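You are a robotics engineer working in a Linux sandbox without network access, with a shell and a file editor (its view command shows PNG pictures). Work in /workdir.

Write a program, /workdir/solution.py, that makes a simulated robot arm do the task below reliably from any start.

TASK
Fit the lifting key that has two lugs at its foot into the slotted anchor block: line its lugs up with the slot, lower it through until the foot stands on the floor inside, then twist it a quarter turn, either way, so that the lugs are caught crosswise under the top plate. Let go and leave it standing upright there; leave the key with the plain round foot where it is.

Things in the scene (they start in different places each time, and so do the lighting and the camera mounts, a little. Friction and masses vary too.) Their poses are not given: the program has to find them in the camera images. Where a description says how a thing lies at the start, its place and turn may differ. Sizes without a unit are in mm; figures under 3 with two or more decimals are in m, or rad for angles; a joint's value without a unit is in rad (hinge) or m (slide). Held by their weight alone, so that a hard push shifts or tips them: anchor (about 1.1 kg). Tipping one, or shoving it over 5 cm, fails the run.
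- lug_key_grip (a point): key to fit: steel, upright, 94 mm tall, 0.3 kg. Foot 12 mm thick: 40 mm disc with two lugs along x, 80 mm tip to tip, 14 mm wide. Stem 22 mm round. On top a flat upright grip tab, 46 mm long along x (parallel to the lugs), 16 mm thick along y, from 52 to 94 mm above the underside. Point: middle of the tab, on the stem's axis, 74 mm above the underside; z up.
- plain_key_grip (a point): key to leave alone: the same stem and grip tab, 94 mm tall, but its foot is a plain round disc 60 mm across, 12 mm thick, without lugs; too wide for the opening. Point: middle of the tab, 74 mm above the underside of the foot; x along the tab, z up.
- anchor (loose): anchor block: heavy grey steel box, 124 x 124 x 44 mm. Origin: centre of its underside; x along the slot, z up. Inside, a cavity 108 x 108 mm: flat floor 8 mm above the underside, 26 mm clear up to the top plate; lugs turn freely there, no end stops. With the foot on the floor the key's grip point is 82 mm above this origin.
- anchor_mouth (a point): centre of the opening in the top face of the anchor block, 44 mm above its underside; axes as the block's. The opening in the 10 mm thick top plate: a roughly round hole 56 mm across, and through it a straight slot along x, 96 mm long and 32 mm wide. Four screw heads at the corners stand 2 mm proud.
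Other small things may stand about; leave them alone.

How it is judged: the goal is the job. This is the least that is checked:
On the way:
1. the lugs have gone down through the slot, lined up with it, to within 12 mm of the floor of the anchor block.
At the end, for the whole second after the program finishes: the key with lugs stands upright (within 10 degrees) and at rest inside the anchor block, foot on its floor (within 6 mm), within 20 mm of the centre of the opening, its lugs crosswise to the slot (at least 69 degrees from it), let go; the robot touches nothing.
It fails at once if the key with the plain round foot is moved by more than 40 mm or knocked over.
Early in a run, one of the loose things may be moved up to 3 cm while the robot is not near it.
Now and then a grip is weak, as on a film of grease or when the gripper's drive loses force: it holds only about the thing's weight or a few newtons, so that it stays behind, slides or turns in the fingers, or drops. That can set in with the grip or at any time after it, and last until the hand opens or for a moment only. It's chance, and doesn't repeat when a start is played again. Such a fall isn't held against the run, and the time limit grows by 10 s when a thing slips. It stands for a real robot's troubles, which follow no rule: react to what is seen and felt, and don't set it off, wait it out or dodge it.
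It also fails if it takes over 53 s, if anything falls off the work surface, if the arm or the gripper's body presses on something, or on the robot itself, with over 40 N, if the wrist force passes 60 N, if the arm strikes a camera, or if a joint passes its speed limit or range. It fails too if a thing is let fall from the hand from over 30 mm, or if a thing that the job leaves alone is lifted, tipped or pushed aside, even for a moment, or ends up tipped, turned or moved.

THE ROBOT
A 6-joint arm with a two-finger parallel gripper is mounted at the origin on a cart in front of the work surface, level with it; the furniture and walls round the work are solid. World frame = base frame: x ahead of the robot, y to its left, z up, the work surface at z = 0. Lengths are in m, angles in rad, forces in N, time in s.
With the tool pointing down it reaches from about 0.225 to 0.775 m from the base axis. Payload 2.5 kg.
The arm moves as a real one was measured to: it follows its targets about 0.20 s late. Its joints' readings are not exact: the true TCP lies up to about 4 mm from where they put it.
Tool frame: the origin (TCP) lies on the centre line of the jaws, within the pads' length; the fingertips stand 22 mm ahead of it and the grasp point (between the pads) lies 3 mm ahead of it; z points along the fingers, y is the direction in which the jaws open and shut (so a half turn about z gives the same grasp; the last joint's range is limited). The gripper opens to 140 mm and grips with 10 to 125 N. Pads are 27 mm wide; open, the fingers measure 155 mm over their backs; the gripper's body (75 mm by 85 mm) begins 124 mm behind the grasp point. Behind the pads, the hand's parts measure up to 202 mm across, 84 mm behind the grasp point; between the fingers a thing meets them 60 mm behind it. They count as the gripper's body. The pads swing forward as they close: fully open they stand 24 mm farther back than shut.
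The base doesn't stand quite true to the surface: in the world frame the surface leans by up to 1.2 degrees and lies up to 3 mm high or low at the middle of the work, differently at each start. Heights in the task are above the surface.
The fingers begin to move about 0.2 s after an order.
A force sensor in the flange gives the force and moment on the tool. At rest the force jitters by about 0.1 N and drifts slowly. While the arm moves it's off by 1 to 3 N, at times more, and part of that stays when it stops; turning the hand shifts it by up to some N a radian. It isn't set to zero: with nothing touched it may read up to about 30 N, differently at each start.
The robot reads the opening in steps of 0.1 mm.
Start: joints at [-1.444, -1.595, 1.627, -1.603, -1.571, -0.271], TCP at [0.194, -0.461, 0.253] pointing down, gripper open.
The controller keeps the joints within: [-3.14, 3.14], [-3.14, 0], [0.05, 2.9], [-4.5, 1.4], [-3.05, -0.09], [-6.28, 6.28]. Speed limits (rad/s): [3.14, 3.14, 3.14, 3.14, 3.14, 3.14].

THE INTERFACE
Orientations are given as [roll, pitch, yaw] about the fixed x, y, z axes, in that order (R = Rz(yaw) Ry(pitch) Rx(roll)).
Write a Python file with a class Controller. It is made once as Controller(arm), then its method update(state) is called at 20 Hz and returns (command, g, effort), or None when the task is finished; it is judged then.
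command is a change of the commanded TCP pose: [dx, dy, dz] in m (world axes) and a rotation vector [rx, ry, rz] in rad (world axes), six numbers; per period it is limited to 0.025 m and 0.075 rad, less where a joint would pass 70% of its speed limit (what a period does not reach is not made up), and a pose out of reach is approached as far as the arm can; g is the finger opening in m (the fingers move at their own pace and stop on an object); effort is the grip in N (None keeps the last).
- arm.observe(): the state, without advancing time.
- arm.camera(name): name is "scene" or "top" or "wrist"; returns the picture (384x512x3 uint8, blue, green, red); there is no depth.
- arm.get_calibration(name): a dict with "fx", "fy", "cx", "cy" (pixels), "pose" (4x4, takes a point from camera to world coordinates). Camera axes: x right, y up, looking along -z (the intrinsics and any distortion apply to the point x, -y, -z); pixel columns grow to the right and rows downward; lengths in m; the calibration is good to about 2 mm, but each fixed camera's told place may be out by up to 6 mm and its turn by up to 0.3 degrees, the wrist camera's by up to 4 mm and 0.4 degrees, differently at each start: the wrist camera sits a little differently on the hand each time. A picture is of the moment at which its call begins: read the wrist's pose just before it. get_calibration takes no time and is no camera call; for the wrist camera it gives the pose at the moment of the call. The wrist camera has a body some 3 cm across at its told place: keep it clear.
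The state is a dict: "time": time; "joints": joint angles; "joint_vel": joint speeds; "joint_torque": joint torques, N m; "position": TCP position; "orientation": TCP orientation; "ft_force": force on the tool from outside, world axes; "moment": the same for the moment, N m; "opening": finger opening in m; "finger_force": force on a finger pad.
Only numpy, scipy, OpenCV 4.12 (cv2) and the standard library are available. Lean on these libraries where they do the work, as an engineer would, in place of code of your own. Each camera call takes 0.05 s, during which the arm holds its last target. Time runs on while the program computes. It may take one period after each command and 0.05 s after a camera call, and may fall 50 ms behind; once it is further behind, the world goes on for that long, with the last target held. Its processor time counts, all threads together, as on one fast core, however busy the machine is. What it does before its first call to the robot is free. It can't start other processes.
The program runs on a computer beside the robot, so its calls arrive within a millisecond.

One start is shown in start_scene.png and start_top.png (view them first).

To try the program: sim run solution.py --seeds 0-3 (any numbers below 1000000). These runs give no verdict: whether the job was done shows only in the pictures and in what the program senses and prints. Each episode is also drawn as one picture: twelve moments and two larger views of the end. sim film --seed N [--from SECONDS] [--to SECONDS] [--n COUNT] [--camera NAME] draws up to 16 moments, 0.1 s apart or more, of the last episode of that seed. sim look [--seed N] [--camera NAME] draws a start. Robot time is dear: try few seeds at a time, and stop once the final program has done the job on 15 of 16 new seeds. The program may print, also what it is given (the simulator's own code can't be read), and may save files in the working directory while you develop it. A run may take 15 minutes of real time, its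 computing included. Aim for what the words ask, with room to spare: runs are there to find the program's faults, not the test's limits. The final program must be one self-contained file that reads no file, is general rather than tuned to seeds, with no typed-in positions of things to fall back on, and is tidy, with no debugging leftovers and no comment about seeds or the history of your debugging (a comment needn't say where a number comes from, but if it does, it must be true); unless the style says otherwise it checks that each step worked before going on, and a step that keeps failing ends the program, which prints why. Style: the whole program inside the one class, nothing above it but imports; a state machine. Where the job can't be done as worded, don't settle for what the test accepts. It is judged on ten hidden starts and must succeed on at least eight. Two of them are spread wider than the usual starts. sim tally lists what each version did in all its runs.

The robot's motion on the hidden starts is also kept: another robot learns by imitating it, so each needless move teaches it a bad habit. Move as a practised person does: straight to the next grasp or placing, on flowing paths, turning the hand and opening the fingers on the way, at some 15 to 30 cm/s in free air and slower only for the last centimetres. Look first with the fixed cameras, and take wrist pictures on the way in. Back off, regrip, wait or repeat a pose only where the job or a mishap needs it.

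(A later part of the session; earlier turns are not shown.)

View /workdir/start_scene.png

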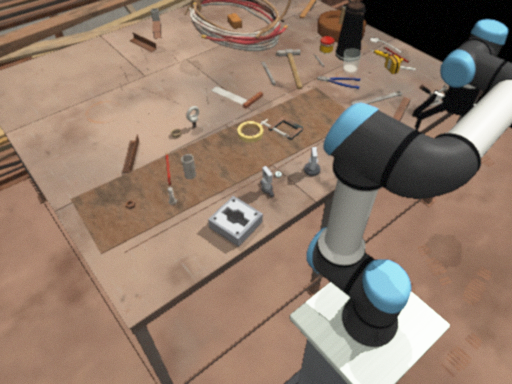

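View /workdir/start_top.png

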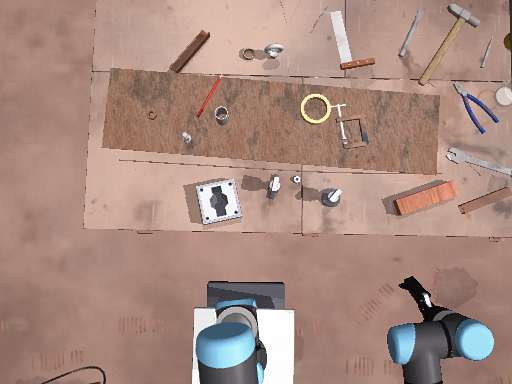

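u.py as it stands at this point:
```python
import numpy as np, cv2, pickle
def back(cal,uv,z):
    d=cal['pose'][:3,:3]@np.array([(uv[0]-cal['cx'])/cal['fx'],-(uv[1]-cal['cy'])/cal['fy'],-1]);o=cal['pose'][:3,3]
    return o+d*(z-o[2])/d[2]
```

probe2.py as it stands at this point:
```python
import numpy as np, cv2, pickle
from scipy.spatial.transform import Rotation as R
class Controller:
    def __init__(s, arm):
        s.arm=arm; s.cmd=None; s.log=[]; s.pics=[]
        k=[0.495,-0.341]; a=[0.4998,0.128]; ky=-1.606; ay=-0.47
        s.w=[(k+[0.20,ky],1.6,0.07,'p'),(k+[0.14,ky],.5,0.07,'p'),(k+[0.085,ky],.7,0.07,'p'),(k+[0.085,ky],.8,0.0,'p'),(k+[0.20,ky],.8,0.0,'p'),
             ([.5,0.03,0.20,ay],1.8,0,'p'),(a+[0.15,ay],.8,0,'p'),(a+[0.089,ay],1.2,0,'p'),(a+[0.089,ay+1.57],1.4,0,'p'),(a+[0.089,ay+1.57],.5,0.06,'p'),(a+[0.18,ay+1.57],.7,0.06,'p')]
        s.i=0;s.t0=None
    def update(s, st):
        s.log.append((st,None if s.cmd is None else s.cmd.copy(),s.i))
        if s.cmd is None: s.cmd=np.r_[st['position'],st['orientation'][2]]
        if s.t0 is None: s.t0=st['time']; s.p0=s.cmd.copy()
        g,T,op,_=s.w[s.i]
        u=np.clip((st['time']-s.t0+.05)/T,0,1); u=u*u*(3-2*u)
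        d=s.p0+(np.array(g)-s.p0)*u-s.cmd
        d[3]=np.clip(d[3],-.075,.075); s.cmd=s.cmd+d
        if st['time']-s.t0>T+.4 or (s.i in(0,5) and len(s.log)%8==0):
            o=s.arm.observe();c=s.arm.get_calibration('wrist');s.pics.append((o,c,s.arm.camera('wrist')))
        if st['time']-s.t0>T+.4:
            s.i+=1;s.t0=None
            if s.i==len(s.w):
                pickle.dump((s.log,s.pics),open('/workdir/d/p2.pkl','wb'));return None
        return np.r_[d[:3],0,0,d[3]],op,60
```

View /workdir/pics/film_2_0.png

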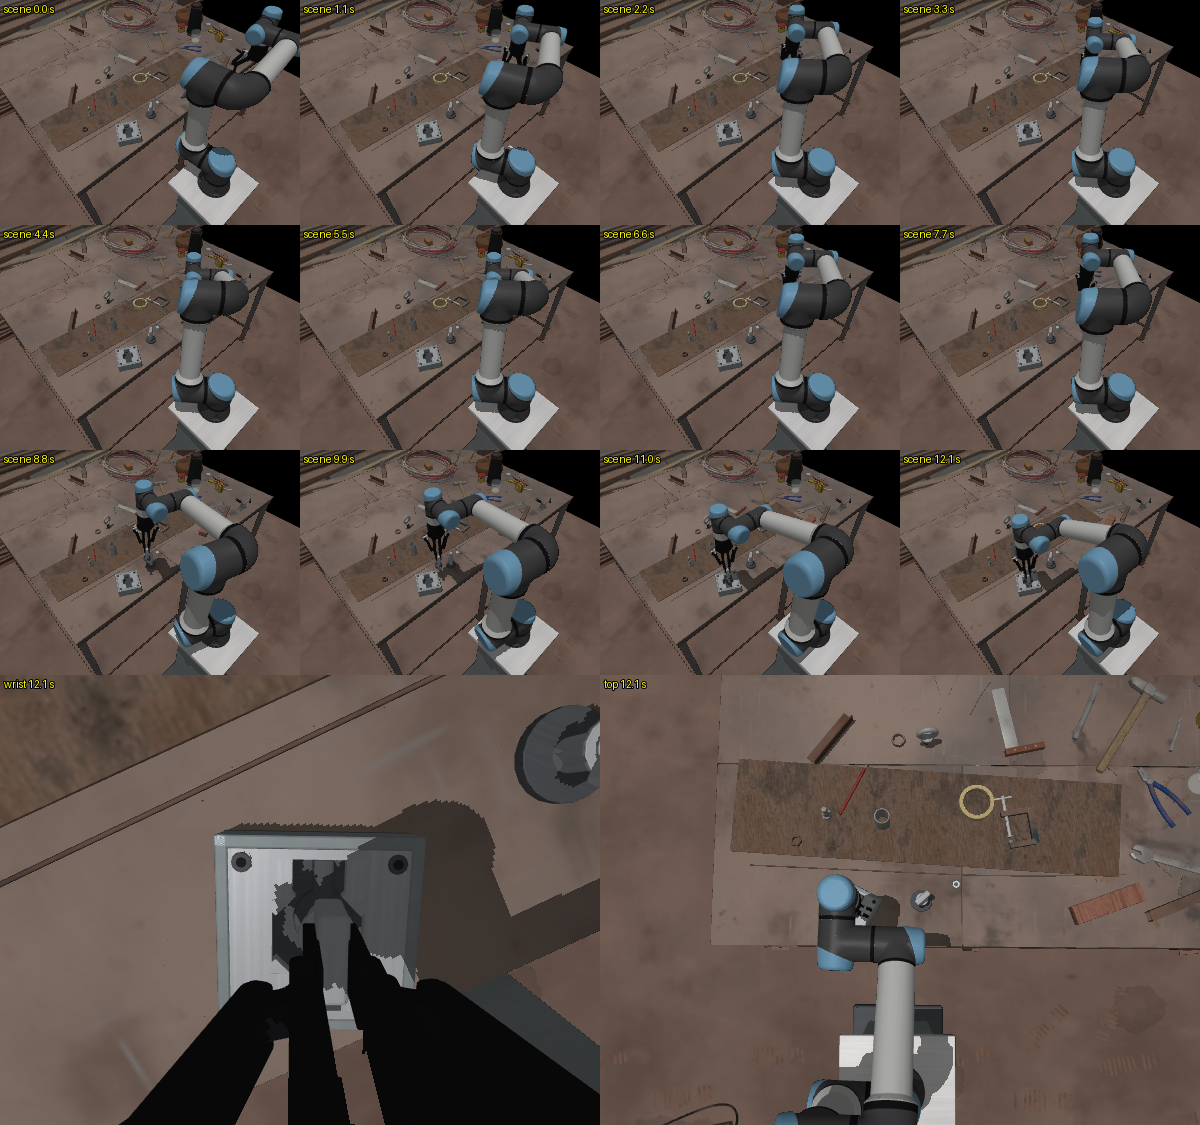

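```bash
cd /workdir; python3 - <<'E'
s=open('probe2.py').read()
s=s.replace("(a+[0.089,ay],1.2,0,'p'),(a+[0.089,ay+1.57],1.4,0,'p'),(a+[0.089,ay+1.57],.5,0.06,'p')","(a+[0.10,ay],.9,0,'p'),(a+[0.088,ay],1.2,0,'p'),(a+[0.088,ay+1.57],1.4,0,'p'),(a+[0.088,ay+1.57],.5,0.06,'p')")
s=s.replace("        g,T,op,_=s.w[s.i]\n","""        if s.i==7: s.f0=st['ft_force'][2]
        if s.i==8 and st['ft_force'][2]-s.f0>3 and s.w[8][0][2]<.089:
            for j in (8,9,10): s.w[j][0][2]=st['position'][2]+.0003
            s.p0[2]=s.w[8][0][2]
        g,T,op,_=s.w[s.i]
""")
s=s.replace("            if s.i==len(s.w):\n                pickle.dump((s.log,s.pics),open('/workdir/d/p2.pkl','wb'));return None","            if s.i>7: pickle.dump((s.log,s.pics),open('/workdir/d/p2.pkl','wb'))\n            if s.i==len(s.w): return None")
open('probe2.py','w').write(s)
E
sim run probe2.py --seeds 0; python3 -c "
from u import *
log,p=pickle.load(open('d/p2.pkl','rb'));print(len(p))
ims=[x[2] for x in p]
while len(ims)%3: ims.append(ims[0]*0)
m=np.vstack([np.hstack(ims[i:i+3]) for i in range(0,len(ims),3)])
cv2.imwrite('d/m.png',m[:1536]);cv2.imwrite('d/m2.png',m[1536:])
np.set_printoptions(precision=4,suppress=True,linewidth=200)
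for st,c,i in log[1::2]: print(i,round(st['time'],2),c,st['position'],st['orientation'][2].round(3),st['ft_force'].round(1),st['moment'].round(2),round(st['opening'],4),round(st['finger_force'],1))
"
```

```text
seed 0: ran (19.35 s)
  peaks (forces smoothed over 0.04 s; joint_speed as a share of its limit): {'wrist_N': 7.82, 'joint_speed': 0.47}
seed 0 drawn, picture: /workdir/pics/film_3_0.png
1 run
21
0 0.05 [ 0.1946 -0.4606  0.253  -1.1742] [ 0.1937 -0.461   0.2532] -1.173 [  6.2  11.9 -20. ] [ 0.38 -0.02  0.11] 0.14 0.0
0 0.15 [ 0.2011 -0.458   0.2519 -1.1837] [ 0.1942 -0.4608  0.2531] -1.174 [  5.7  12.  -19.9] [0.36 0.04 0.12] 0.14 0.0
0 0.25 [ 0.2135 -0.4531  0.2497 -1.2014] [ 0.1974 -0.4595  0.2525] -1.179 [  5.5  11.6 -20.5] [0.33 0.08 0.11] 0.1301 0.0
0 0.35 [ 0.2306 -0.4462  0.2467 -1.2261] [ 0.2052 -0.4565  0.2512] -1.19 [  5.4  12.9 -19.4] [0.34 0.08 0.12] 0.1052 0.0
0 0.5 [ 0.2636 -0.4331  0.2408 -1.2734] [ 0.2226 -0.4497  0.2481] -1.215 [  5.3  11.5 -19.7] [0.34 0.11 0.11] 0.0707 0.0
0 0.6 [ 0.289  -0.423   0.2364 -1.31  ] [ 0.241  -0.4428  0.2449] -1.242 [  4.8  11.1 -19.9] [0.33 0.08 0.1 ] 0.07 0.0
0 0.7 [ 0.3162 -0.4122  0.2315 -1.3491] [ 0.2656 -0.4333  0.2406] -1.277 [  5.3  11.5 -20. ] [0.38 0.   0.12] 0.07 0.0
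0 0.8 [ 0.3443 -0.401   0.2266 -1.3895] [ 0.2918 -0.423   0.236 ] -1.314 [  6.   11.9 -20.8] [ 0.39 -0.01  0.11] 0.07 0.0
0 0.95 [ 0.3862 -0.3843  0.2192 -1.4497] [ 0.3284 -0.4083  0.2295] -1.366 [  6.   10.7 -20.7] [0.4  0.02 0.12] 0.07 0.0
0 1.05 [ 0.4127 -0.3738  0.2145 -1.4877] [ 0.3537 -0.3985  0.2252] -1.406 [  7.1  11.5 -19.9] [ 0.39 -0.02  0.12] 0.07 0.0
0 1.15 [ 0.4369 -0.3641  0.2103 -1.5225] [ 0.3818 -0.3874  0.2202] -1.448 [  8.5  11.4 -20.2] [ 0.41 -0.11  0.12] 0.07 0.0
0 1.25 [ 0.4581 -0.3557  0.2065 -1.5529] [ 0.4081 -0.3768  0.2156] -1.487 [  7.8  11.3 -19.9] [ 0.42 -0.13  0.11] 0.07 0.0
0 1.4 [ 0.4821 -0.3462  0.2023 -1.5874] [ 0.4398 -0.3637  0.2099] -1.532 [  8.1  12.6 -20.6] [ 0.45 -0.09  0.12] 0.07 0.0
0 1.5 [ 0.4916 -0.3423  0.2006 -1.6011] [ 0.4577 -0.3565  0.2068] -1.559 [  8.9  12.3 -20.2] [ 0.46 -0.15  0.13] 0.07 0.0
0 1.6 [ 0.495 -0.341  0.2   -1.606] [ 0.4734 -0.35    0.2039] -1.581 [  9.3  12.2 -20.3] [ 0.48 -0.23  0.12] 0.07 0.0
0 1.7 [ 0.495 -0.341  0.2   -1.606] [ 0.4829 -0.346   0.2021] -1.595 [  8.9  11.  -20.3] [ 0.46 -0.19  0.12] 0.07 0.0
0 1.85 [ 0.495 -0.341  0.2   -1.606] [ 0.4884 -0.3437  0.2011] -1.603 [  9.   11.  -20.3] [ 0.43 -0.15  0.12] 0.07 0.0
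0 1.95 [ 0.495 -0.341  0.2   -1.606] [ 0.4895 -0.3432  0.201 ] -1.605 [  9.1  11.2 -20.3] [ 0.44 -0.13  0.13] 0.07 0.0
0 2.05 [ 0.495 -0.341  0.2   -1.606] [ 0.4899 -0.3431  0.2009] -1.606 [  8.8  11.1 -20.6] [ 0.44 -0.11  0.13] 0.07 0.0
1 2.2 [ 0.495  -0.341   0.1983 -1.606 ] [ 0.4901 -0.343   0.2009] -1.606 [  8.4  11.2 -20.6] [ 0.44 -0.11  0.12] 0.07 0.0
1 2.3 [ 0.495 -0.341  0.187 -1.606] [ 0.4902 -0.343   0.2   ] -1.606 [  8.2  11.7 -19.4] [ 0.45 -0.1   0.13] 0.07 0.0
1 2.4 [ 0.495 -0.341  0.17  -1.606] [ 0.4903 -0.3431  0.1946] -1.606 [  8.6  11.1 -19.6] [ 0.43 -0.11  0.12] 0.07 0.0
1 2.5 [ 0.495 -0.341  0.153 -1.606] [ 0.4904 -0.3432  0.1832] -1.606 [  8.4  10.9 -19.7] [ 0.42 -0.12  0.13] 0.07 0.0
1 2.6 [ 0.495  -0.341   0.1417 -1.606 ] [ 0.4904 -0.3432  0.1683] -1.606 [  8.4  10.3 -20.3] [ 0.43 -0.12  0.13] 0.07 0.0
1 2.7 [ 0.495 -0.341  0.14  -1.606] [ 0.4902 -0.3431  0.1547] -1.606 [  8.6  11.5 -21.5] [ 0.42 -0.11  0.13] 0.07 0.0
1 2.8 [ 0.495 -0.341  0.14  -1.606] [ 0.4901 -0.3429  0.1465] -1.606 [  9.2  10.8 -21.1] [ 0.41 -0.12  0.12] 0.07 0.0
1 2.9 [ 0.495 -0.341  0.14  -1.606] [ 0.4902 -0.3429  0.1431] -1.606 [  9.1  10.8 -20.1] [ 0.43 -0.13  0.12] 0.07 0.0
1 3.0 [ 0.495 -0.341  0.14  -1.606] [ 0.4901 -0.3429  0.1416] -1.606 [  8.8  10.7 -20. ] [ 0.43 -0.12  0.12] 0.07 0.0
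1 3.1 [ 0.495 -0.341  0.14  -1.606] [ 0.4902 -0.3429  0.1412] -1.606 [  9.3  11.4 -20.1] [ 0.43 -0.13  0.13] 0.07 0.0
2 3.25 [ 0.495  -0.341   0.1392 -1.606 ] [ 0.4901 -0.343   0.1409] -1.606 [  9.2  10.9 -19.9] [ 0.43 -0.13  0.13] 0.07 0.0
2 3.35 [ 0.495  -0.341   0.1335 -1.606 ] [ 0.4902 -0.343   0.1405] -1.606 [  8.8  10.6 -19.4] [ 0.42 -0.13  0.13] 0.07 0.0
2 3.45 [ 0.495 -0.341  0.124 -1.606] [ 0.4902 -0.343   0.1377] -1.606 [  8.3  11.  -18.9] [ 0.43 -0.11  0.12] 0.07 0.0
2 3.55 [ 0.495  -0.341   0.1125 -1.606 ] [ 0.4903 -0.3431  0.1315] -1.606 [  8.8  10.6 -20. ] [ 0.43 -0.11  0.12] 0.07 0.0
2 3.65 [ 0.495 -0.341  0.101 -1.606] [ 0.4903 -0.3431  0.1225] -1.606 [  8.2  11.2 -20.1] [ 0.44 -0.11  0.13] 0.07 0.0
2 3.75 [ 0.495  -0.341   0.0915 -1.606 ] [ 0.4903 -0.343   0.112 ] -1.606 [  8.6  11.1 -20.5] [ 0.43 -0.1   0.13] 0.07 0.0
2 3.85 [ 0.495  -0.341   0.0858 -1.606 ] [ 0.4902 -0.3431  0.1017] -1.606 [  9.   10.7 -19.8] [ 0.42 -0.11  0.12] 0.07 0.0
2 3.95 [ 0.495 -0.341  0.085 -1.606] [ 0.4902 -0.3429  0.0936] -1.606 [  8.5  11.2 -20.6] [ 0.42 -0.11  0.13] 0.07 0.0
2 4.05 [ 0.495 -0.341  0.085 -1.606] [ 0.4901 -0.3429  0.089 ] -1.606 [  8.7  11.2 -20.3] [ 0.45 -0.11  0.13] 0.07 0.0
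2 4.15 [ 0.495 -0.341  0.085 -1.606] [ 0.4901 -0.3429  0.087 ] -1.606 [  8.7  11.2 -20. ] [ 0.43 -0.12  0.13] 0.07 0.0
2 4.25 [ 0.495 -0.341  0.085 -1.606] [ 0.4901 -0.3429  0.0863] -1.606 [  9.1  11.  -19.8] [ 0.43 -0.13  0.12] 0.07 0.0
2 4.35 [ 0.495 -0.341  0.085 -1.606] [ 0.4901 -0.3429  0.086 ] -1.606 [  8.8  10.8 -20.2] [ 0.43 -0.12  0.13] 0.07 0.0
3 4.5 [ 0.495 -0.341  0.085 -1.606] [ 0.4902 -0.343   0.0859] -1.606 [  8.9  11.  -20.1] [ 0.43 -0.12  0.12] 0.07 0.0
3 4.6 [ 0.495 -0.341  0.085 -1.606] [ 0.4901 -0.343   0.0859] -1.606 [  8.9  11.1 -20.2] [ 0.42 -0.13  0.13] 0.07 0.0
3 4.7 [ 0.495 -0.341  0.085 -1.606] [ 0.4902 -0.3429  0.0859] -1.606 [  8.7  11.1 -20.2] [ 0.42 -0.12  0.13] 0.06 0.0
3 4.8 [ 0.495 -0.341  0.085 -1.606] [ 0.4902 -0.3429  0.0859] -1.606 [  8.9  11.  -20.3] [ 0.43 -0.13  0.13] 0.0352 0.0
3 4.9 [ 0.495 -0.341  0.085 -1.606] [ 0.4903 -0.343   0.086 ] -1.606 [  6.8  10.2 -18. ] [0.32 0.29 0.12] 0.0138 59.4
3 5.0 [ 0.495 -0.341  0.085 -1.606] [ 0.4903 -0.343   0.0861] -1.606 [  8.8  11.3 -18.1] [ 0.48 -0.15  0.13] 0.0138 59.6
3 5.1 [ 0.495 -0.341  0.085 -1.606] [ 0.4903 -0.343   0.0861] -1.606 [  8.9  11.2 -18.3] [ 0.47 -0.15  0.13] 0.0138 59.6
3 5.2 [ 0.495 -0.341  0.085 -1.606] [ 0.4903 -0.343   0.0861] -1.606 [  8.7  11.3 -18.4] [ 0.47 -0.16  0.13] 0.0138 59.6
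3 5.3 [ 0.495 -0.341  0.085 -1.606] [ 0.4903 -0.343   0.0861] -1.606 [  9.   11.4 -18.4] [ 0.47 -0.15  0.13] 0.0138 59.6
3 5.4 [ 0.495 -0.341  0.085 -1.606] [ 0.4903 -0.343   0.0861] -1.606 [  8.8  11.4 -18.3] [ 0.47 -0.15  0.13] 0.0138 59.6
3 5.5 [ 0.495 -0.341  0.085 -1.606] [ 0.4903 -0.343   0.0861] -1.606 [  8.7  11.2 -18.4] [ 0.47 -0.15  0.12] 0.0138 59.6
3 5.6 [ 0.495 -0.341  0.085 -1.606] [ 0.4902 -0.343   0.0861] -1.606 [  8.8  11.  -18.3] [ 0.47 -0.15  0.12] 0.0138 59.6
3 5.7 [ 0.495 -0.341  0.085 -1.606] [ 0.4903 -0.343   0.0861] -1.606 [  8.7  11.4 -18.2] [ 0.47 -0.15  0.12] 0.0138 59.6
4 5.85 [ 0.495  -0.341   0.0863 -1.606 ] [ 0.4903 -0.343   0.0861] -1.606 [  8.9  11.2 -18.3] [ 0.47 -0.15  0.13] 0.0138 59.6
4 5.95 [ 0.495  -0.341   0.0956 -1.606 ] [ 0.4901 -0.3428  0.0865] -1.606 [  9.1  10.9 -23.8] [ 0.43 -0.1   0.13] 0.0138 59.1
4 6.05 [ 0.495  -0.341   0.1117 -1.606 ] [ 0.4899 -0.3426  0.0907] -1.606 [  8.6  11.1 -24.1] [ 0.44 -0.11  0.13] 0.0138 59.0
4 6.15 [ 0.495  -0.341   0.1318 -1.606 ] [ 0.49   -0.3427  0.101 ] -1.606 [  8.6  11.4 -23.6] [ 0.45 -0.12  0.12] 0.0138 59.0
4 6.25 [ 0.495  -0.341   0.1532 -1.606 ] [ 0.4901 -0.3429  0.1165] -1.606 [  7.9  10.8 -23.6] [ 0.44 -0.12  0.13] 0.0138 59.0
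4 6.35 [ 0.495  -0.341   0.1733 -1.606 ] [ 0.4903 -0.3431  0.1353] -1.606 [  8.3  10.6 -22.7] [ 0.44 -0.12  0.12] 0.0138 59.0
4 6.45 [ 0.495  -0.341   0.1894 -1.606 ] [ 0.4904 -0.3433  0.1552] -1.606 [  8.5  11.4 -23.3] [ 0.44 -0.11  0.12] 0.0138 59.0
4 6.55 [ 0.495  -0.341   0.1987 -1.606 ] [ 0.4905 -0.3433  0.1735] -1.606 [  7.5  10.2 -22.9] [ 0.44 -0.1   0.12] 0.0138 59.0
4 6.65 [ 0.495 -0.341  0.2   -1.606] [ 0.4905 -0.3432  0.1875] -1.606 [  9.4  10.7 -22.5] [ 0.43 -0.12  0.13] 0.0138 59.0
4 6.75 [ 0.495 -0.341  0.2   -1.606] [ 0.4903 -0.3431  0.1954] -1.606 [  8.6  11.  -22.3] [ 0.45 -0.1   0.13] 0.0138 59.0
4 6.85 [ 0.495 -0.341  0.2   -1.606] [ 0.4902 -0.343   0.1986] -1.606 [  9.1  11.1 -23. ] [ 0.45 -0.1   0.13] 0.0138 59.0
4 6.95 [ 0.495 -0.341  0.2   -1.606] [ 0.4901 -0.3429  0.1998] -1.606 [  8.4  11.2 -22.8] [ 0.44 -0.11  0.13] 0.0138 59.0
4 7.05 [ 0.495 -0.341  0.2   -1.606] [ 0.4901 -0.3428  0.2003] -1.606 [  8.6  10.8 -23.2] [ 0.44 -0.1   0.13] 0.0138 59.0
5 7.2 [ 0.495  -0.3402  0.2    -1.6034] [ 0.4901 -0.3428  0.2005] -1.606 [  8.5  11.3 -23.4] [ 0.45 -0.11  0.13] 0.0138 59.0
5 7.35 [ 0.4952 -0.3283  0.2    -1.567 ] [ 0.4901 -0.3422  0.2006] -1.604 [  9.   10.4 -22.9] [ 0.33 -0.12  0.12] 0.0138 59.0
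5 7.45 [ 0.4954 -0.3135  0.2    -1.5219] [ 0.4901 -0.3373  0.2004] -1.589 [  8.5  10.4 -23.2] [ 0.25 -0.11  0.12] 0.0138 59.1
5 7.55 [ 0.4956 -0.2942  0.2    -1.4626] [ 0.4903 -0.3265  0.2005] -1.556 [  9.   10.6 -23.1] [ 0.3  -0.1   0.12] 0.0138 59.1
5 7.65 [ 0.4959 -0.271   0.2    -1.3917] [ 0.4907 -0.3113  0.2006] -1.509 [  7.4   9.7 -23.1] [ 0.29 -0.09  0.11] 0.0138 59.1
5 7.8 [ 0.4965 -0.2308  0.2    -1.2776] [ 0.4912 -0.2847  0.2007] -1.428 [  7.9  10.9 -22.7] [ 0.25 -0.07  0.11] 0.0138 59.1
5 7.9 [ 0.4969 -0.2014  0.2    -1.1787] [ 0.4917 -0.262   0.2007] -1.358 [  7.4  12.  -22. ] [ 0.26 -0.07  0.11] 0.0138 59.1
5 8.0 [ 0.4973 -0.1709  0.2    -1.0853] [ 0.4924 -0.2329  0.2007] -1.266 [  5.6  11.2 -22.8] [ 0.37 -0.04  0.11] 0.0138 59.1
5 8.1 [ 0.4977 -0.1401  0.2    -0.9907] [ 0.493  -0.2029  0.2008] -1.172 [  6.3  11.8 -22.4] [ 0.37 -0.03  0.11] 0.0138 59.1
5 8.25 [ 0.4983 -0.0947  0.2    -0.8687] [ 0.4934 -0.162   0.2009] -1.046 [  5.5  10.6 -22.9] [0.28 0.03 0.09] 0.0138 59.1
5 8.35 [ 0.4987 -0.0662  0.2    -0.7645] [ 0.4939 -0.1344  0.2007] -0.959 [  3.6  10.  -22.3] [0.29 0.01 0.09] 0.0138 59.1
5 8.45 [ 0.4991 -0.04    0.2    -0.6843] [ 0.4944 -0.1037  0.2007] -0.859 [  2.7  12.  -22.4] [0.4  0.01 0.08] 0.0138 59.1
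5 8.55 [ 0.4994 -0.0168  0.2    -0.6134] [ 0.4947 -0.0751  0.2007] -0.767 [  3.8  11.5 -23.4] [0.39 0.04 0.09] 0.0138 59.1
5 8.7 [ 0.4997  0.0105  0.2    -0.5297] [ 0.4948 -0.0407  0.2007] -0.659 [  2.6  10.8 -22.4] [0.3  0.07 0.07] 0.0138 59.1
5 8.8 [ 0.4999  0.0227  0.2    -0.4924] [ 0.495  -0.0208  0.2006] -0.597 [  3.3  12.3 -23.6] [0.36 0.04 0.07] 0.0138 59.1
5 8.9 [ 0.5     0.0292  0.2    -0.4726] [ 0.4951 -0.0025  0.2007] -0.541 [  2.2  11.2 -23.4] [0.42 0.06 0.06] 0.0138 59.1
5 9.0 [ 0.5   0.03  0.2  -0.47] [0.4951 0.0099 0.2007] -0.503 [  1.5  11.5 -22.3] [0.43 0.07 0.06] 0.0138 59.1
5 9.15 [ 0.5   0.03  0.2  -0.47] [0.495  0.018  0.2007] -0.478 [  2.1  11.7 -22.8] [0.33 0.06 0.06] 0.0138 59.1
5 9.25 [ 0.5   0.03  0.2  -0.47] [0.4949 0.0196 0.2006] -0.473 [  1.6  11.2 -22.6] [0.26 0.07 0.06] 0.0138 59.1
5 9.35 [ 0.5   0.03  0.2  -0.47] [0.4949 0.0203 0.2006] -0.471 [  2.2  11.1 -22.9] [0.26 0.04 0.05] 0.0138 59.1
6 9.5 [ 0.5   0.03  0.2  -0.47] [0.4949 0.0205 0.2006] -0.47 [  1.7  11.  -23.2] [0.24 0.06 0.06] 0.0138 59.1
6 9.6 [ 0.5     0.0342  0.1979 -0.47  ] [0.4949 0.0207 0.2006] -0.47 [  1.9  10.6 -22.6] [0.19 0.06 0.06] 0.0138 59.1
6 9.7 [ 0.5     0.0453  0.1922 -0.47  ] [0.495  0.0225 0.1997] -0.47 [  1.9  10.1 -22.7] [0.09 0.05 0.06] 0.0138 59.1
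6 9.8 [ 0.4999  0.061   0.1842 -0.47  ] [0.495  0.0289 0.1964] -0.47 [  1.9  10.5 -22.2] [0.09 0.06 0.06] 0.0138 59.1
6 9.9 [ 0.4999  0.079   0.175  -0.47  ] [0.4951 0.04   0.1907] -0.47 [  1.   11.  -22.8] [0.13 0.06 0.05] 0.0138 59.1
6 10.0 [ 0.4999  0.097   0.1658 -0.47  ] [0.4952 0.0549 0.1831] -0.47 [  1.6  11.7 -23.4] [0.18 0.07 0.07] 0.0138 59.1
6 10.1 [ 0.4998  0.1127  0.1578 -0.47  ] [0.4953 0.0716 0.1746] -0.47 [  2.5  11.1 -22.5] [0.25 0.04 0.06] 0.0138 59.1
6 10.2 [ 0.4998  0.1238  0.1521 -0.47  ] [0.4952 0.088  0.1662] -0.47 [  1.2  12.1 -23.9] [0.3  0.07 0.06] 0.0138 59.1
6 10.3 [ 0.4998  0.128   0.15   -0.47  ] [0.495  0.102  0.1591] -0.47 [  1.9  11.5 -22.6] [0.39 0.05 0.05] 0.0138 59.1
6 10.4 [ 0.4998  0.128   0.15   -0.47  ] [0.4948 0.1113 0.1544] -0.47 [  1.5  12.5 -23.1] [0.42 0.05 0.06] 0.0138 59.1
6 10.5 [ 0.4998  0.128   0.15   -0.47  ] [0.4947 0.1158 0.152 ] -0.47 [  1.7  11.5 -22.7] [0.33 0.07 0.06] 0.0138 59.1
6 10.6 [ 0.4998  0.128   0.15   -0.47  ] [0.4947 0.1175 0.1512] -0.47 [  2.   11.2 -22.5] [0.27 0.06 0.06] 0.0138 59.1
6 10.7 [ 0.4998  0.128   0.15   -0.47  ] [0.4947 0.1182 0.1508] -0.47 [  2.2  11.1 -22.6] [0.25 0.04 0.06] 0.0138 59.1
7 10.85 [ 0.4998  0.128   0.15   -0.47  ] [0.4947 0.1185 0.1506] -0.47 [  1.6  11.1 -22.6] [0.24 0.06 0.06] 0.0138 59.1
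7 10.95 [ 0.4998  0.128   0.1483 -0.47  ] [0.4947 0.1186 0.1506] -0.47 [  1.8  11.1 -22.5] [0.25 0.06 0.06] 0.0138 59.1
7 11.05 [ 0.4998  0.128   0.1437 -0.47  ] [0.4947 0.1186 0.1498] -0.47 [  2.1  11.2 -22.4] [0.25 0.05 0.06] 0.0138 59.1
7 11.15 [ 0.4998  0.128   0.137  -0.47  ] [0.4948 0.1186 0.1473] -0.47 [  1.3  11.3 -22.8] [0.25 0.07 0.06] 0.0138 59.1
7 11.25 [ 0.4998  0.128   0.1291 -0.47  ] [0.4948 0.1186 0.1426] -0.47 [  1.5  11.5 -22.2] [0.25 0.06 0.06] 0.0138 59.1
7 11.35 [ 0.4998  0.128   0.1209 -0.47  ] [0.4948 0.1186 0.1362] -0.47 [  1.1  11.5 -22.4] [0.27 0.07 0.06] 0.0138 59.1
7 11.45 [ 0.4998  0.128   0.113  -0.47  ] [0.4948 0.1186 0.1287] -0.47 [  1.7  10.9 -23.4] [0.26 0.05 0.06] 0.0138 59.1
7 11.55 [ 0.4998  0.128   0.1063 -0.47  ] [0.4948 0.1186 0.1209] -0.47 [  1.6  11.5 -23. ] [0.25 0.06 0.07] 0.0138 59.1
7 11.65 [ 0.4998  0.128   0.1017 -0.47  ] [0.4947 0.1186 0.1135] -0.47 [  2.1  11.2 -22.2] [0.25 0.05 0.06] 0.0138 59.1
7 11.75 [ 0.4998  0.128   0.1    -0.47  ] [0.4947 0.1186 0.1075] -0.47 [  1.8  10.5 -22.9] [0.24 0.06 0.06] 0.0138 59.1
7 11.85 [ 0.4998  0.128   0.1    -0.47  ] [0.4947 0.1186 0.1037] -0.47 [  1.5  10.9 -22.9] [0.24 0.06 0.06] 0.0138 59.1
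7 11.95 [ 0.4998  0.128   0.1    -0.47  ] [0.4946 0.1186 0.1018] -0.47 [  2.5  11.2 -23.2] [0.25 0.04 0.05] 0.0138 59.1
7 12.05 [ 0.4998  0.128   0.1    -0.47  ] [0.4946 0.1186 0.1011] -0.47 [  1.7  11.3 -23.2] [0.25 0.05 0.06] 0.0138 59.1
7 12.15 [ 0.4998  0.128   0.1    -0.47  ] [0.4947 0.1186 0.1008] -0.47 [  2.   11.3 -22.9] [0.25 0.05 0.06] 0.0138 59.1
8 12.3 [ 0.4998  0.128   0.0999 -0.47  ] [0.4947 0.1186 0.1007] -0.47 [  1.7  11.5 -22.9] [0.25 0.05 0.07] 0.0138 59.1
8 12.4 [ 0.4998  0.128   0.0995 -0.47  ] [0.4947 0.1186 0.1006] -0.47 [  1.6  11.5 -22.7] [0.25 0.06 0.06] 0.0138 59.1
8 12.5 [ 0.4998  0.128   0.0987 -0.47  ] [0.4947 0.1186 0.1004] -0.47 [  2.1  11.5 -22.6] [0.25 0.04 0.05] 0.0138 59.1
8 12.6 [ 0.4998  0.128   0.0975 -0.47  ] [0.4947 0.1186 0.0999] -0.47 [  2.2  11.7 -22.5] [0.26 0.05 0.05] 0.0138 59.1
8 12.7 [ 0.4998  0.128   0.0962 -0.47  ] [0.4947 0.1186 0.099 ] -0.47 [  0.8  11.6 -17.9] [0.26 0.3  0.05] 0.0138 59.6
8 12.8 [ 0.4998  0.128   0.0993 -0.47  ] [0.4951 0.1186 0.0989] -0.47 [  0.7  12.  -14.7] [0.2  0.35 0.04] 0.0138 60.1
8 12.9 [ 0.4998  0.128   0.0993 -0.47  ] [0.4948 0.1186 0.0992] -0.47 [  1.8  11.6 -22.7] [0.26 0.08 0.06] 0.0138 59.1
8 13.0 [ 0.4998  0.128   0.0993 -0.47  ] [0.4947 0.1186 0.0996] -0.47 [  2.1  11.1 -22.7] [0.25 0.04 0.06] 0.0138 59.1
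8 13.1 [ 0.4998  0.128   0.0993 -0.47  ] [0.4947 0.1186 0.0998] -0.47 [  2.1  11.4 -22.9] [0.26 0.04 0.06] 0.0138 59.1
8 13.2 [ 0.4998  0.128   0.0993 -0.47  ] [0.4947 0.1186 0.0999] -0.47 [  2.   11.4 -22.6] [0.25 0.05 0.06] 0.0138 59.1
8 13.3 [ 0.4998  0.128   0.0993 -0.47  ] [0.4947 0.1186 0.0999] -0.47 [  1.9  11.  -23.1] [0.24 0.05 0.05] 0.0138 59.1
8 13.4 [ 0.4998  0.128   0.0993 -0.47  ] [0.4947 0.1186 0.1   ] -0.47 [  1.8  11.2 -22.7] [0.25 0.05 0.06] 0.0138 59.1
8 13.5 [ 0.4998  0.128   0.0993 -0.47  ] [0.4947 0.1186 0.1   ] -0.47 [  1.9  11.2 -22.8] [0.25 0.05 0.06] 0.0138 59.1
8 13.6 [ 0.4998  0.128   0.0993 -0.47  ] [0.4947 0.1186 0.1   ] -0.47 [  1.7  11.2 -22.7] [0.25 0.05 0.06] 0.0138 59.1
8 13.7 [ 0.4998  0.128   0.0993 -0.47  ] [0.4947 0.1186 0.1   ] -0.47 [  1.9  11.2 -22.8] [0.25 0.05 0.05] 0.0138 59.1
8 13.8 [ 0.4998  0.128   0.0993 -0.47  ] [0.4947 0.1186 0.0999] -0.47 [  1.7  11.2 -22.7] [0.25 0.05 0.06] 0.0138 59.1
8 13.9 [ 0.4998  0.128   0.0993 -0.47  ] [0.4947 0.1186 0.1   ] -0.47 [  1.8  11.2 -22.6] [0.24 0.05 0.06] 0.0138 59.1
9 14.05 [ 0.4998  0.128   0.0993 -0.4641] [0.4947 0.1186 0.0999] -0.47 [  1.6  11.3 -22.8] [0.25 0.05 0.06] 0.0138 59.1
9 14.15 [ 0.4998  0.128   0.0993 -0.4198] [0.4947 0.1186 0.1   ] -0.466 [  1.6  11.7 -22.8] [0.25 0.05 0.06] 0.0138 59.1
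9 14.25 [ 0.4998  0.128   0.0993 -0.3377] [0.4947 0.1186 0.1   ] -0.444 [  1.7  11.3 -22.8] [0.25 0.06 0.06] 0.0138 59.1
9 14.35 [ 0.4998  0.128   0.0993 -0.2247] [0.4947 0.1186 0.1   ] -0.392 [  1.6  11.3 -23. ] [0.24 0.06 0.05] 0.0138 59.1
9 14.45 [ 0.4998  0.128   0.0993 -0.0877] [0.4946 0.1186 0.1   ] -0.308 [  0.7  10.9 -23.2] [0.21 0.07 0.04] 0.0138 59.1
9 14.55 [0.4998 0.128  0.0993 0.0623] [0.4947 0.1186 0.1   ] -0.197 [  0.5  10.2 -23.1] [0.17 0.07 0.05] 0.0138 59.1
9 14.65 [0.4998 0.128  0.0993 0.2123] [0.4947 0.1186 0.1   ] -0.065 [ -0.4   9.5 -22.9] [0.15 0.05 0.03] 0.0138 59.1
9 14.75 [0.4998 0.128  0.0993 0.3623] [0.4947 0.1186 0.1   ] 0.078 [ -0.9   8.5 -22.9] [0.11 0.05 0.02] 0.0138 59.1
9 14.85 [0.4998 0.128  0.0993 0.5123] [0.4947 0.1186 0.1   ] 0.225 [ -1.6   8.  -23.6] [0.07 0.03 0.01] 0.0138 59.1
9 14.95 [0.4998 0.128  0.0993 0.6623] [0.4947 0.1186 0.1   ] 0.374 [ -2.    6.8 -23. ] [0.06 0.02 0.01] 0.0138 59.1
9 15.05 [0.4998 0.128  0.0993 0.8123] [0.4947 0.1186 0.1   ] 0.524 [ -2.    5.3 -22. ] [ 0.01 -0.01  0.01] 0.0138 59.1
9 15.15 [0.4998 0.128  0.0993 0.9623] [0.4947 0.1186 0.1   ] 0.674 [ -2.4   5.7 -23.1] [-0.02 -0.04 -0.01] 0.0138 59.1
9 15.25 [0.4998 0.128  0.0993 1.0498] [0.4947 0.1186 0.1   ] 0.821 [ -1.2   4.6 -23.1] [-0.02 -0.07 -0.01] 0.0138 59.2
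9 15.35 [0.4998 0.128  0.0993 1.0941] [0.4947 0.1186 0.1   ] 0.943 [ -0.9   2.9 -23.7] [-0.04 -0.11 -0.01] 0.0138 59.2
9 15.45 [0.4998 0.128  0.0993 1.1   ] [0.4947 0.1186 0.1   ] 1.025 [ -0.6   3.6 -22.5] [-0.04 -0.12 -0.01] 0.0138 59.1
9 15.55 [0.4998 0.128  0.0993 1.1   ] [0.4947 0.1186 0.1   ] 1.069 [ -0.9   2.  -23.4] [-0.06 -0.13 -0.  ] 0.0138 59.1
9 15.65 [0.4998 0.128  0.0993 1.1   ] [0.4946 0.1186 0.1   ] 1.088 [  0.1   2.3 -23.2] [-0.05 -0.16 -0.01] 0.0138 59.1
9 15.75 [0.4998 0.128  0.0993 1.1   ] [0.4947 0.1186 0.0999] 1.095 [ -0.    2.6 -23. ] [-0.04 -0.16 -0.02] 0.0138 59.1
10 15.9 [0.4998 0.128  0.0993 1.1   ] [0.4947 0.1186 0.1   ] 1.099 [ -0.5   2.8 -23.1] [-0.04 -0.14 -0.02] 0.0138 59.1
10 16.0 [0.4998 0.128  0.0993 1.1   ] [0.4947 0.1186 0.1   ] 1.1 [ -0.5   2.9 -23. ] [-0.04 -0.14 -0.02] 0.0138 59.1
10 16.1 [0.4998 0.128  0.0993 1.1   ] [0.4947 0.1186 0.1   ] 1.1 [ -0.3   3.  -22.8] [-0.03 -0.14 -0.02] 0.0138 59.1
10 16.2 [0.4998 0.128  0.0993 1.1   ] [0.4948 0.1186 0.1002] 1.1 [ -0.6   2.6 -20.3] [-0.04 -0.14 -0.02] 0.0362 0.0
10 16.3 [0.4998 0.128  0.0993 1.1   ] [0.4949 0.1186 0.1002] 1.1 [ -0.5   2.5 -20.2] [-0.05 -0.13 -0.02] 0.059 0.0
10 16.4 [0.4998 0.128  0.0993 1.1   ] [0.4949 0.1186 0.1002] 1.1 [ -0.8   2.6 -20.2] [-0.04 -0.14 -0.01] 0.06 0.0
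10 16.5 [0.4998 0.128  0.0993 1.1   ] [0.4949 0.1186 0.1002] 1.1 [ -0.7   2.7 -20.3] [-0.05 -0.13 -0.02] 0.06 0.0
10 16.6 [0.4998 0.128  0.0993 1.1   ] [0.4948 0.1186 0.1002] 1.1 [ -0.7   2.6 -20. ] [-0.04 -0.13 -0.01] 0.06 0.0
10 16.7 [0.4998 0.128  0.0993 1.1   ] [0.4949 0.1186 0.1002] 1.1 [ -0.6   2.7 -20.2] [-0.05 -0.14 -0.02] 0.06 0.0
10 16.8 [0.4998 0.128  0.0993 1.1   ] [0.4949 0.1186 0.1002] 1.1 [ -0.6   2.7 -20. ] [-0.04 -0.13 -0.02] 0.06 0.0
11 16.95 [0.4998 0.128  0.1005 1.1   ] [0.4949 0.1186 0.1002] 1.1 [ -0.6   2.6 -20.1] [-0.04 -0.14 -0.02] 0.06 0.0
11 17.05 [0.4998 0.128  0.1089 1.1   ] [0.4948 0.1186 0.1008] 1.1 [ -0.5   2.5 -20.2] [-0.04 -0.14 -0.02] 0.06 0.0
11 17.15 [0.4998 0.128  0.1229 1.1   ] [0.4947 0.1186 0.1048] 1.1 [ -1.2   2.8 -20.8] [-0.06 -0.12 -0.01] 0.06 0.0
11 17.25 [0.4998 0.128  0.1397 1.1   ] [0.4948 0.1186 0.1139] 1.1 [ -1.1   2.3 -20.9] [-0.06 -0.13 -0.01] 0.06 0.0
11 17.35 [0.4998 0.128  0.1565 1.1   ] [0.495  0.1186 0.1271] 1.1 [ -0.7   2.3 -21.1] [-0.05 -0.13 -0.01] 0.06 0.0
11 17.45 [0.4998 0.128  0.1705 1.1   ] [0.4952 0.1186 0.1425] 1.1 [ -1.3   2.1 -21.3] [-0.07 -0.12 -0.  ] 0.06 0.0
11 17.55 [0.4998 0.128  0.1788 1.1   ] [0.4953 0.1185 0.1575] 1.1 [ -0.7   3.3 -21.1] [-0.06 -0.14 -0.01] 0.06 0.0
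11 17.65 [0.4998 0.128  0.18   1.1   ] [0.4953 0.1186 0.1695] 1.1 [ -0.6   2.8 -20.4] [-0.06 -0.14 -0.01] 0.06 0.0
11 17.75 [0.4998 0.128  0.18   1.1   ] [0.4952 0.1185 0.1763] 1.1 [ -1.1   2.7 -20. ] [-0.04 -0.12 -0.01] 0.06 0.0
11 17.85 [0.4998 0.128  0.18   1.1   ] [0.495  0.1186 0.1791] 1.1 [ -0.6   3.1 -20.7] [-0.03 -0.13 -0.01] 0.06 0.0
11 17.95 [0.4998 0.128  0.18   1.1   ] [0.4949 0.1186 0.1802] 1.1 [ -0.5   2.8 -20.2] [-0.05 -0.15 -0.02] 0.06 0.0
```

View /workdir/d/m.png

View /workdir/d/m2.png

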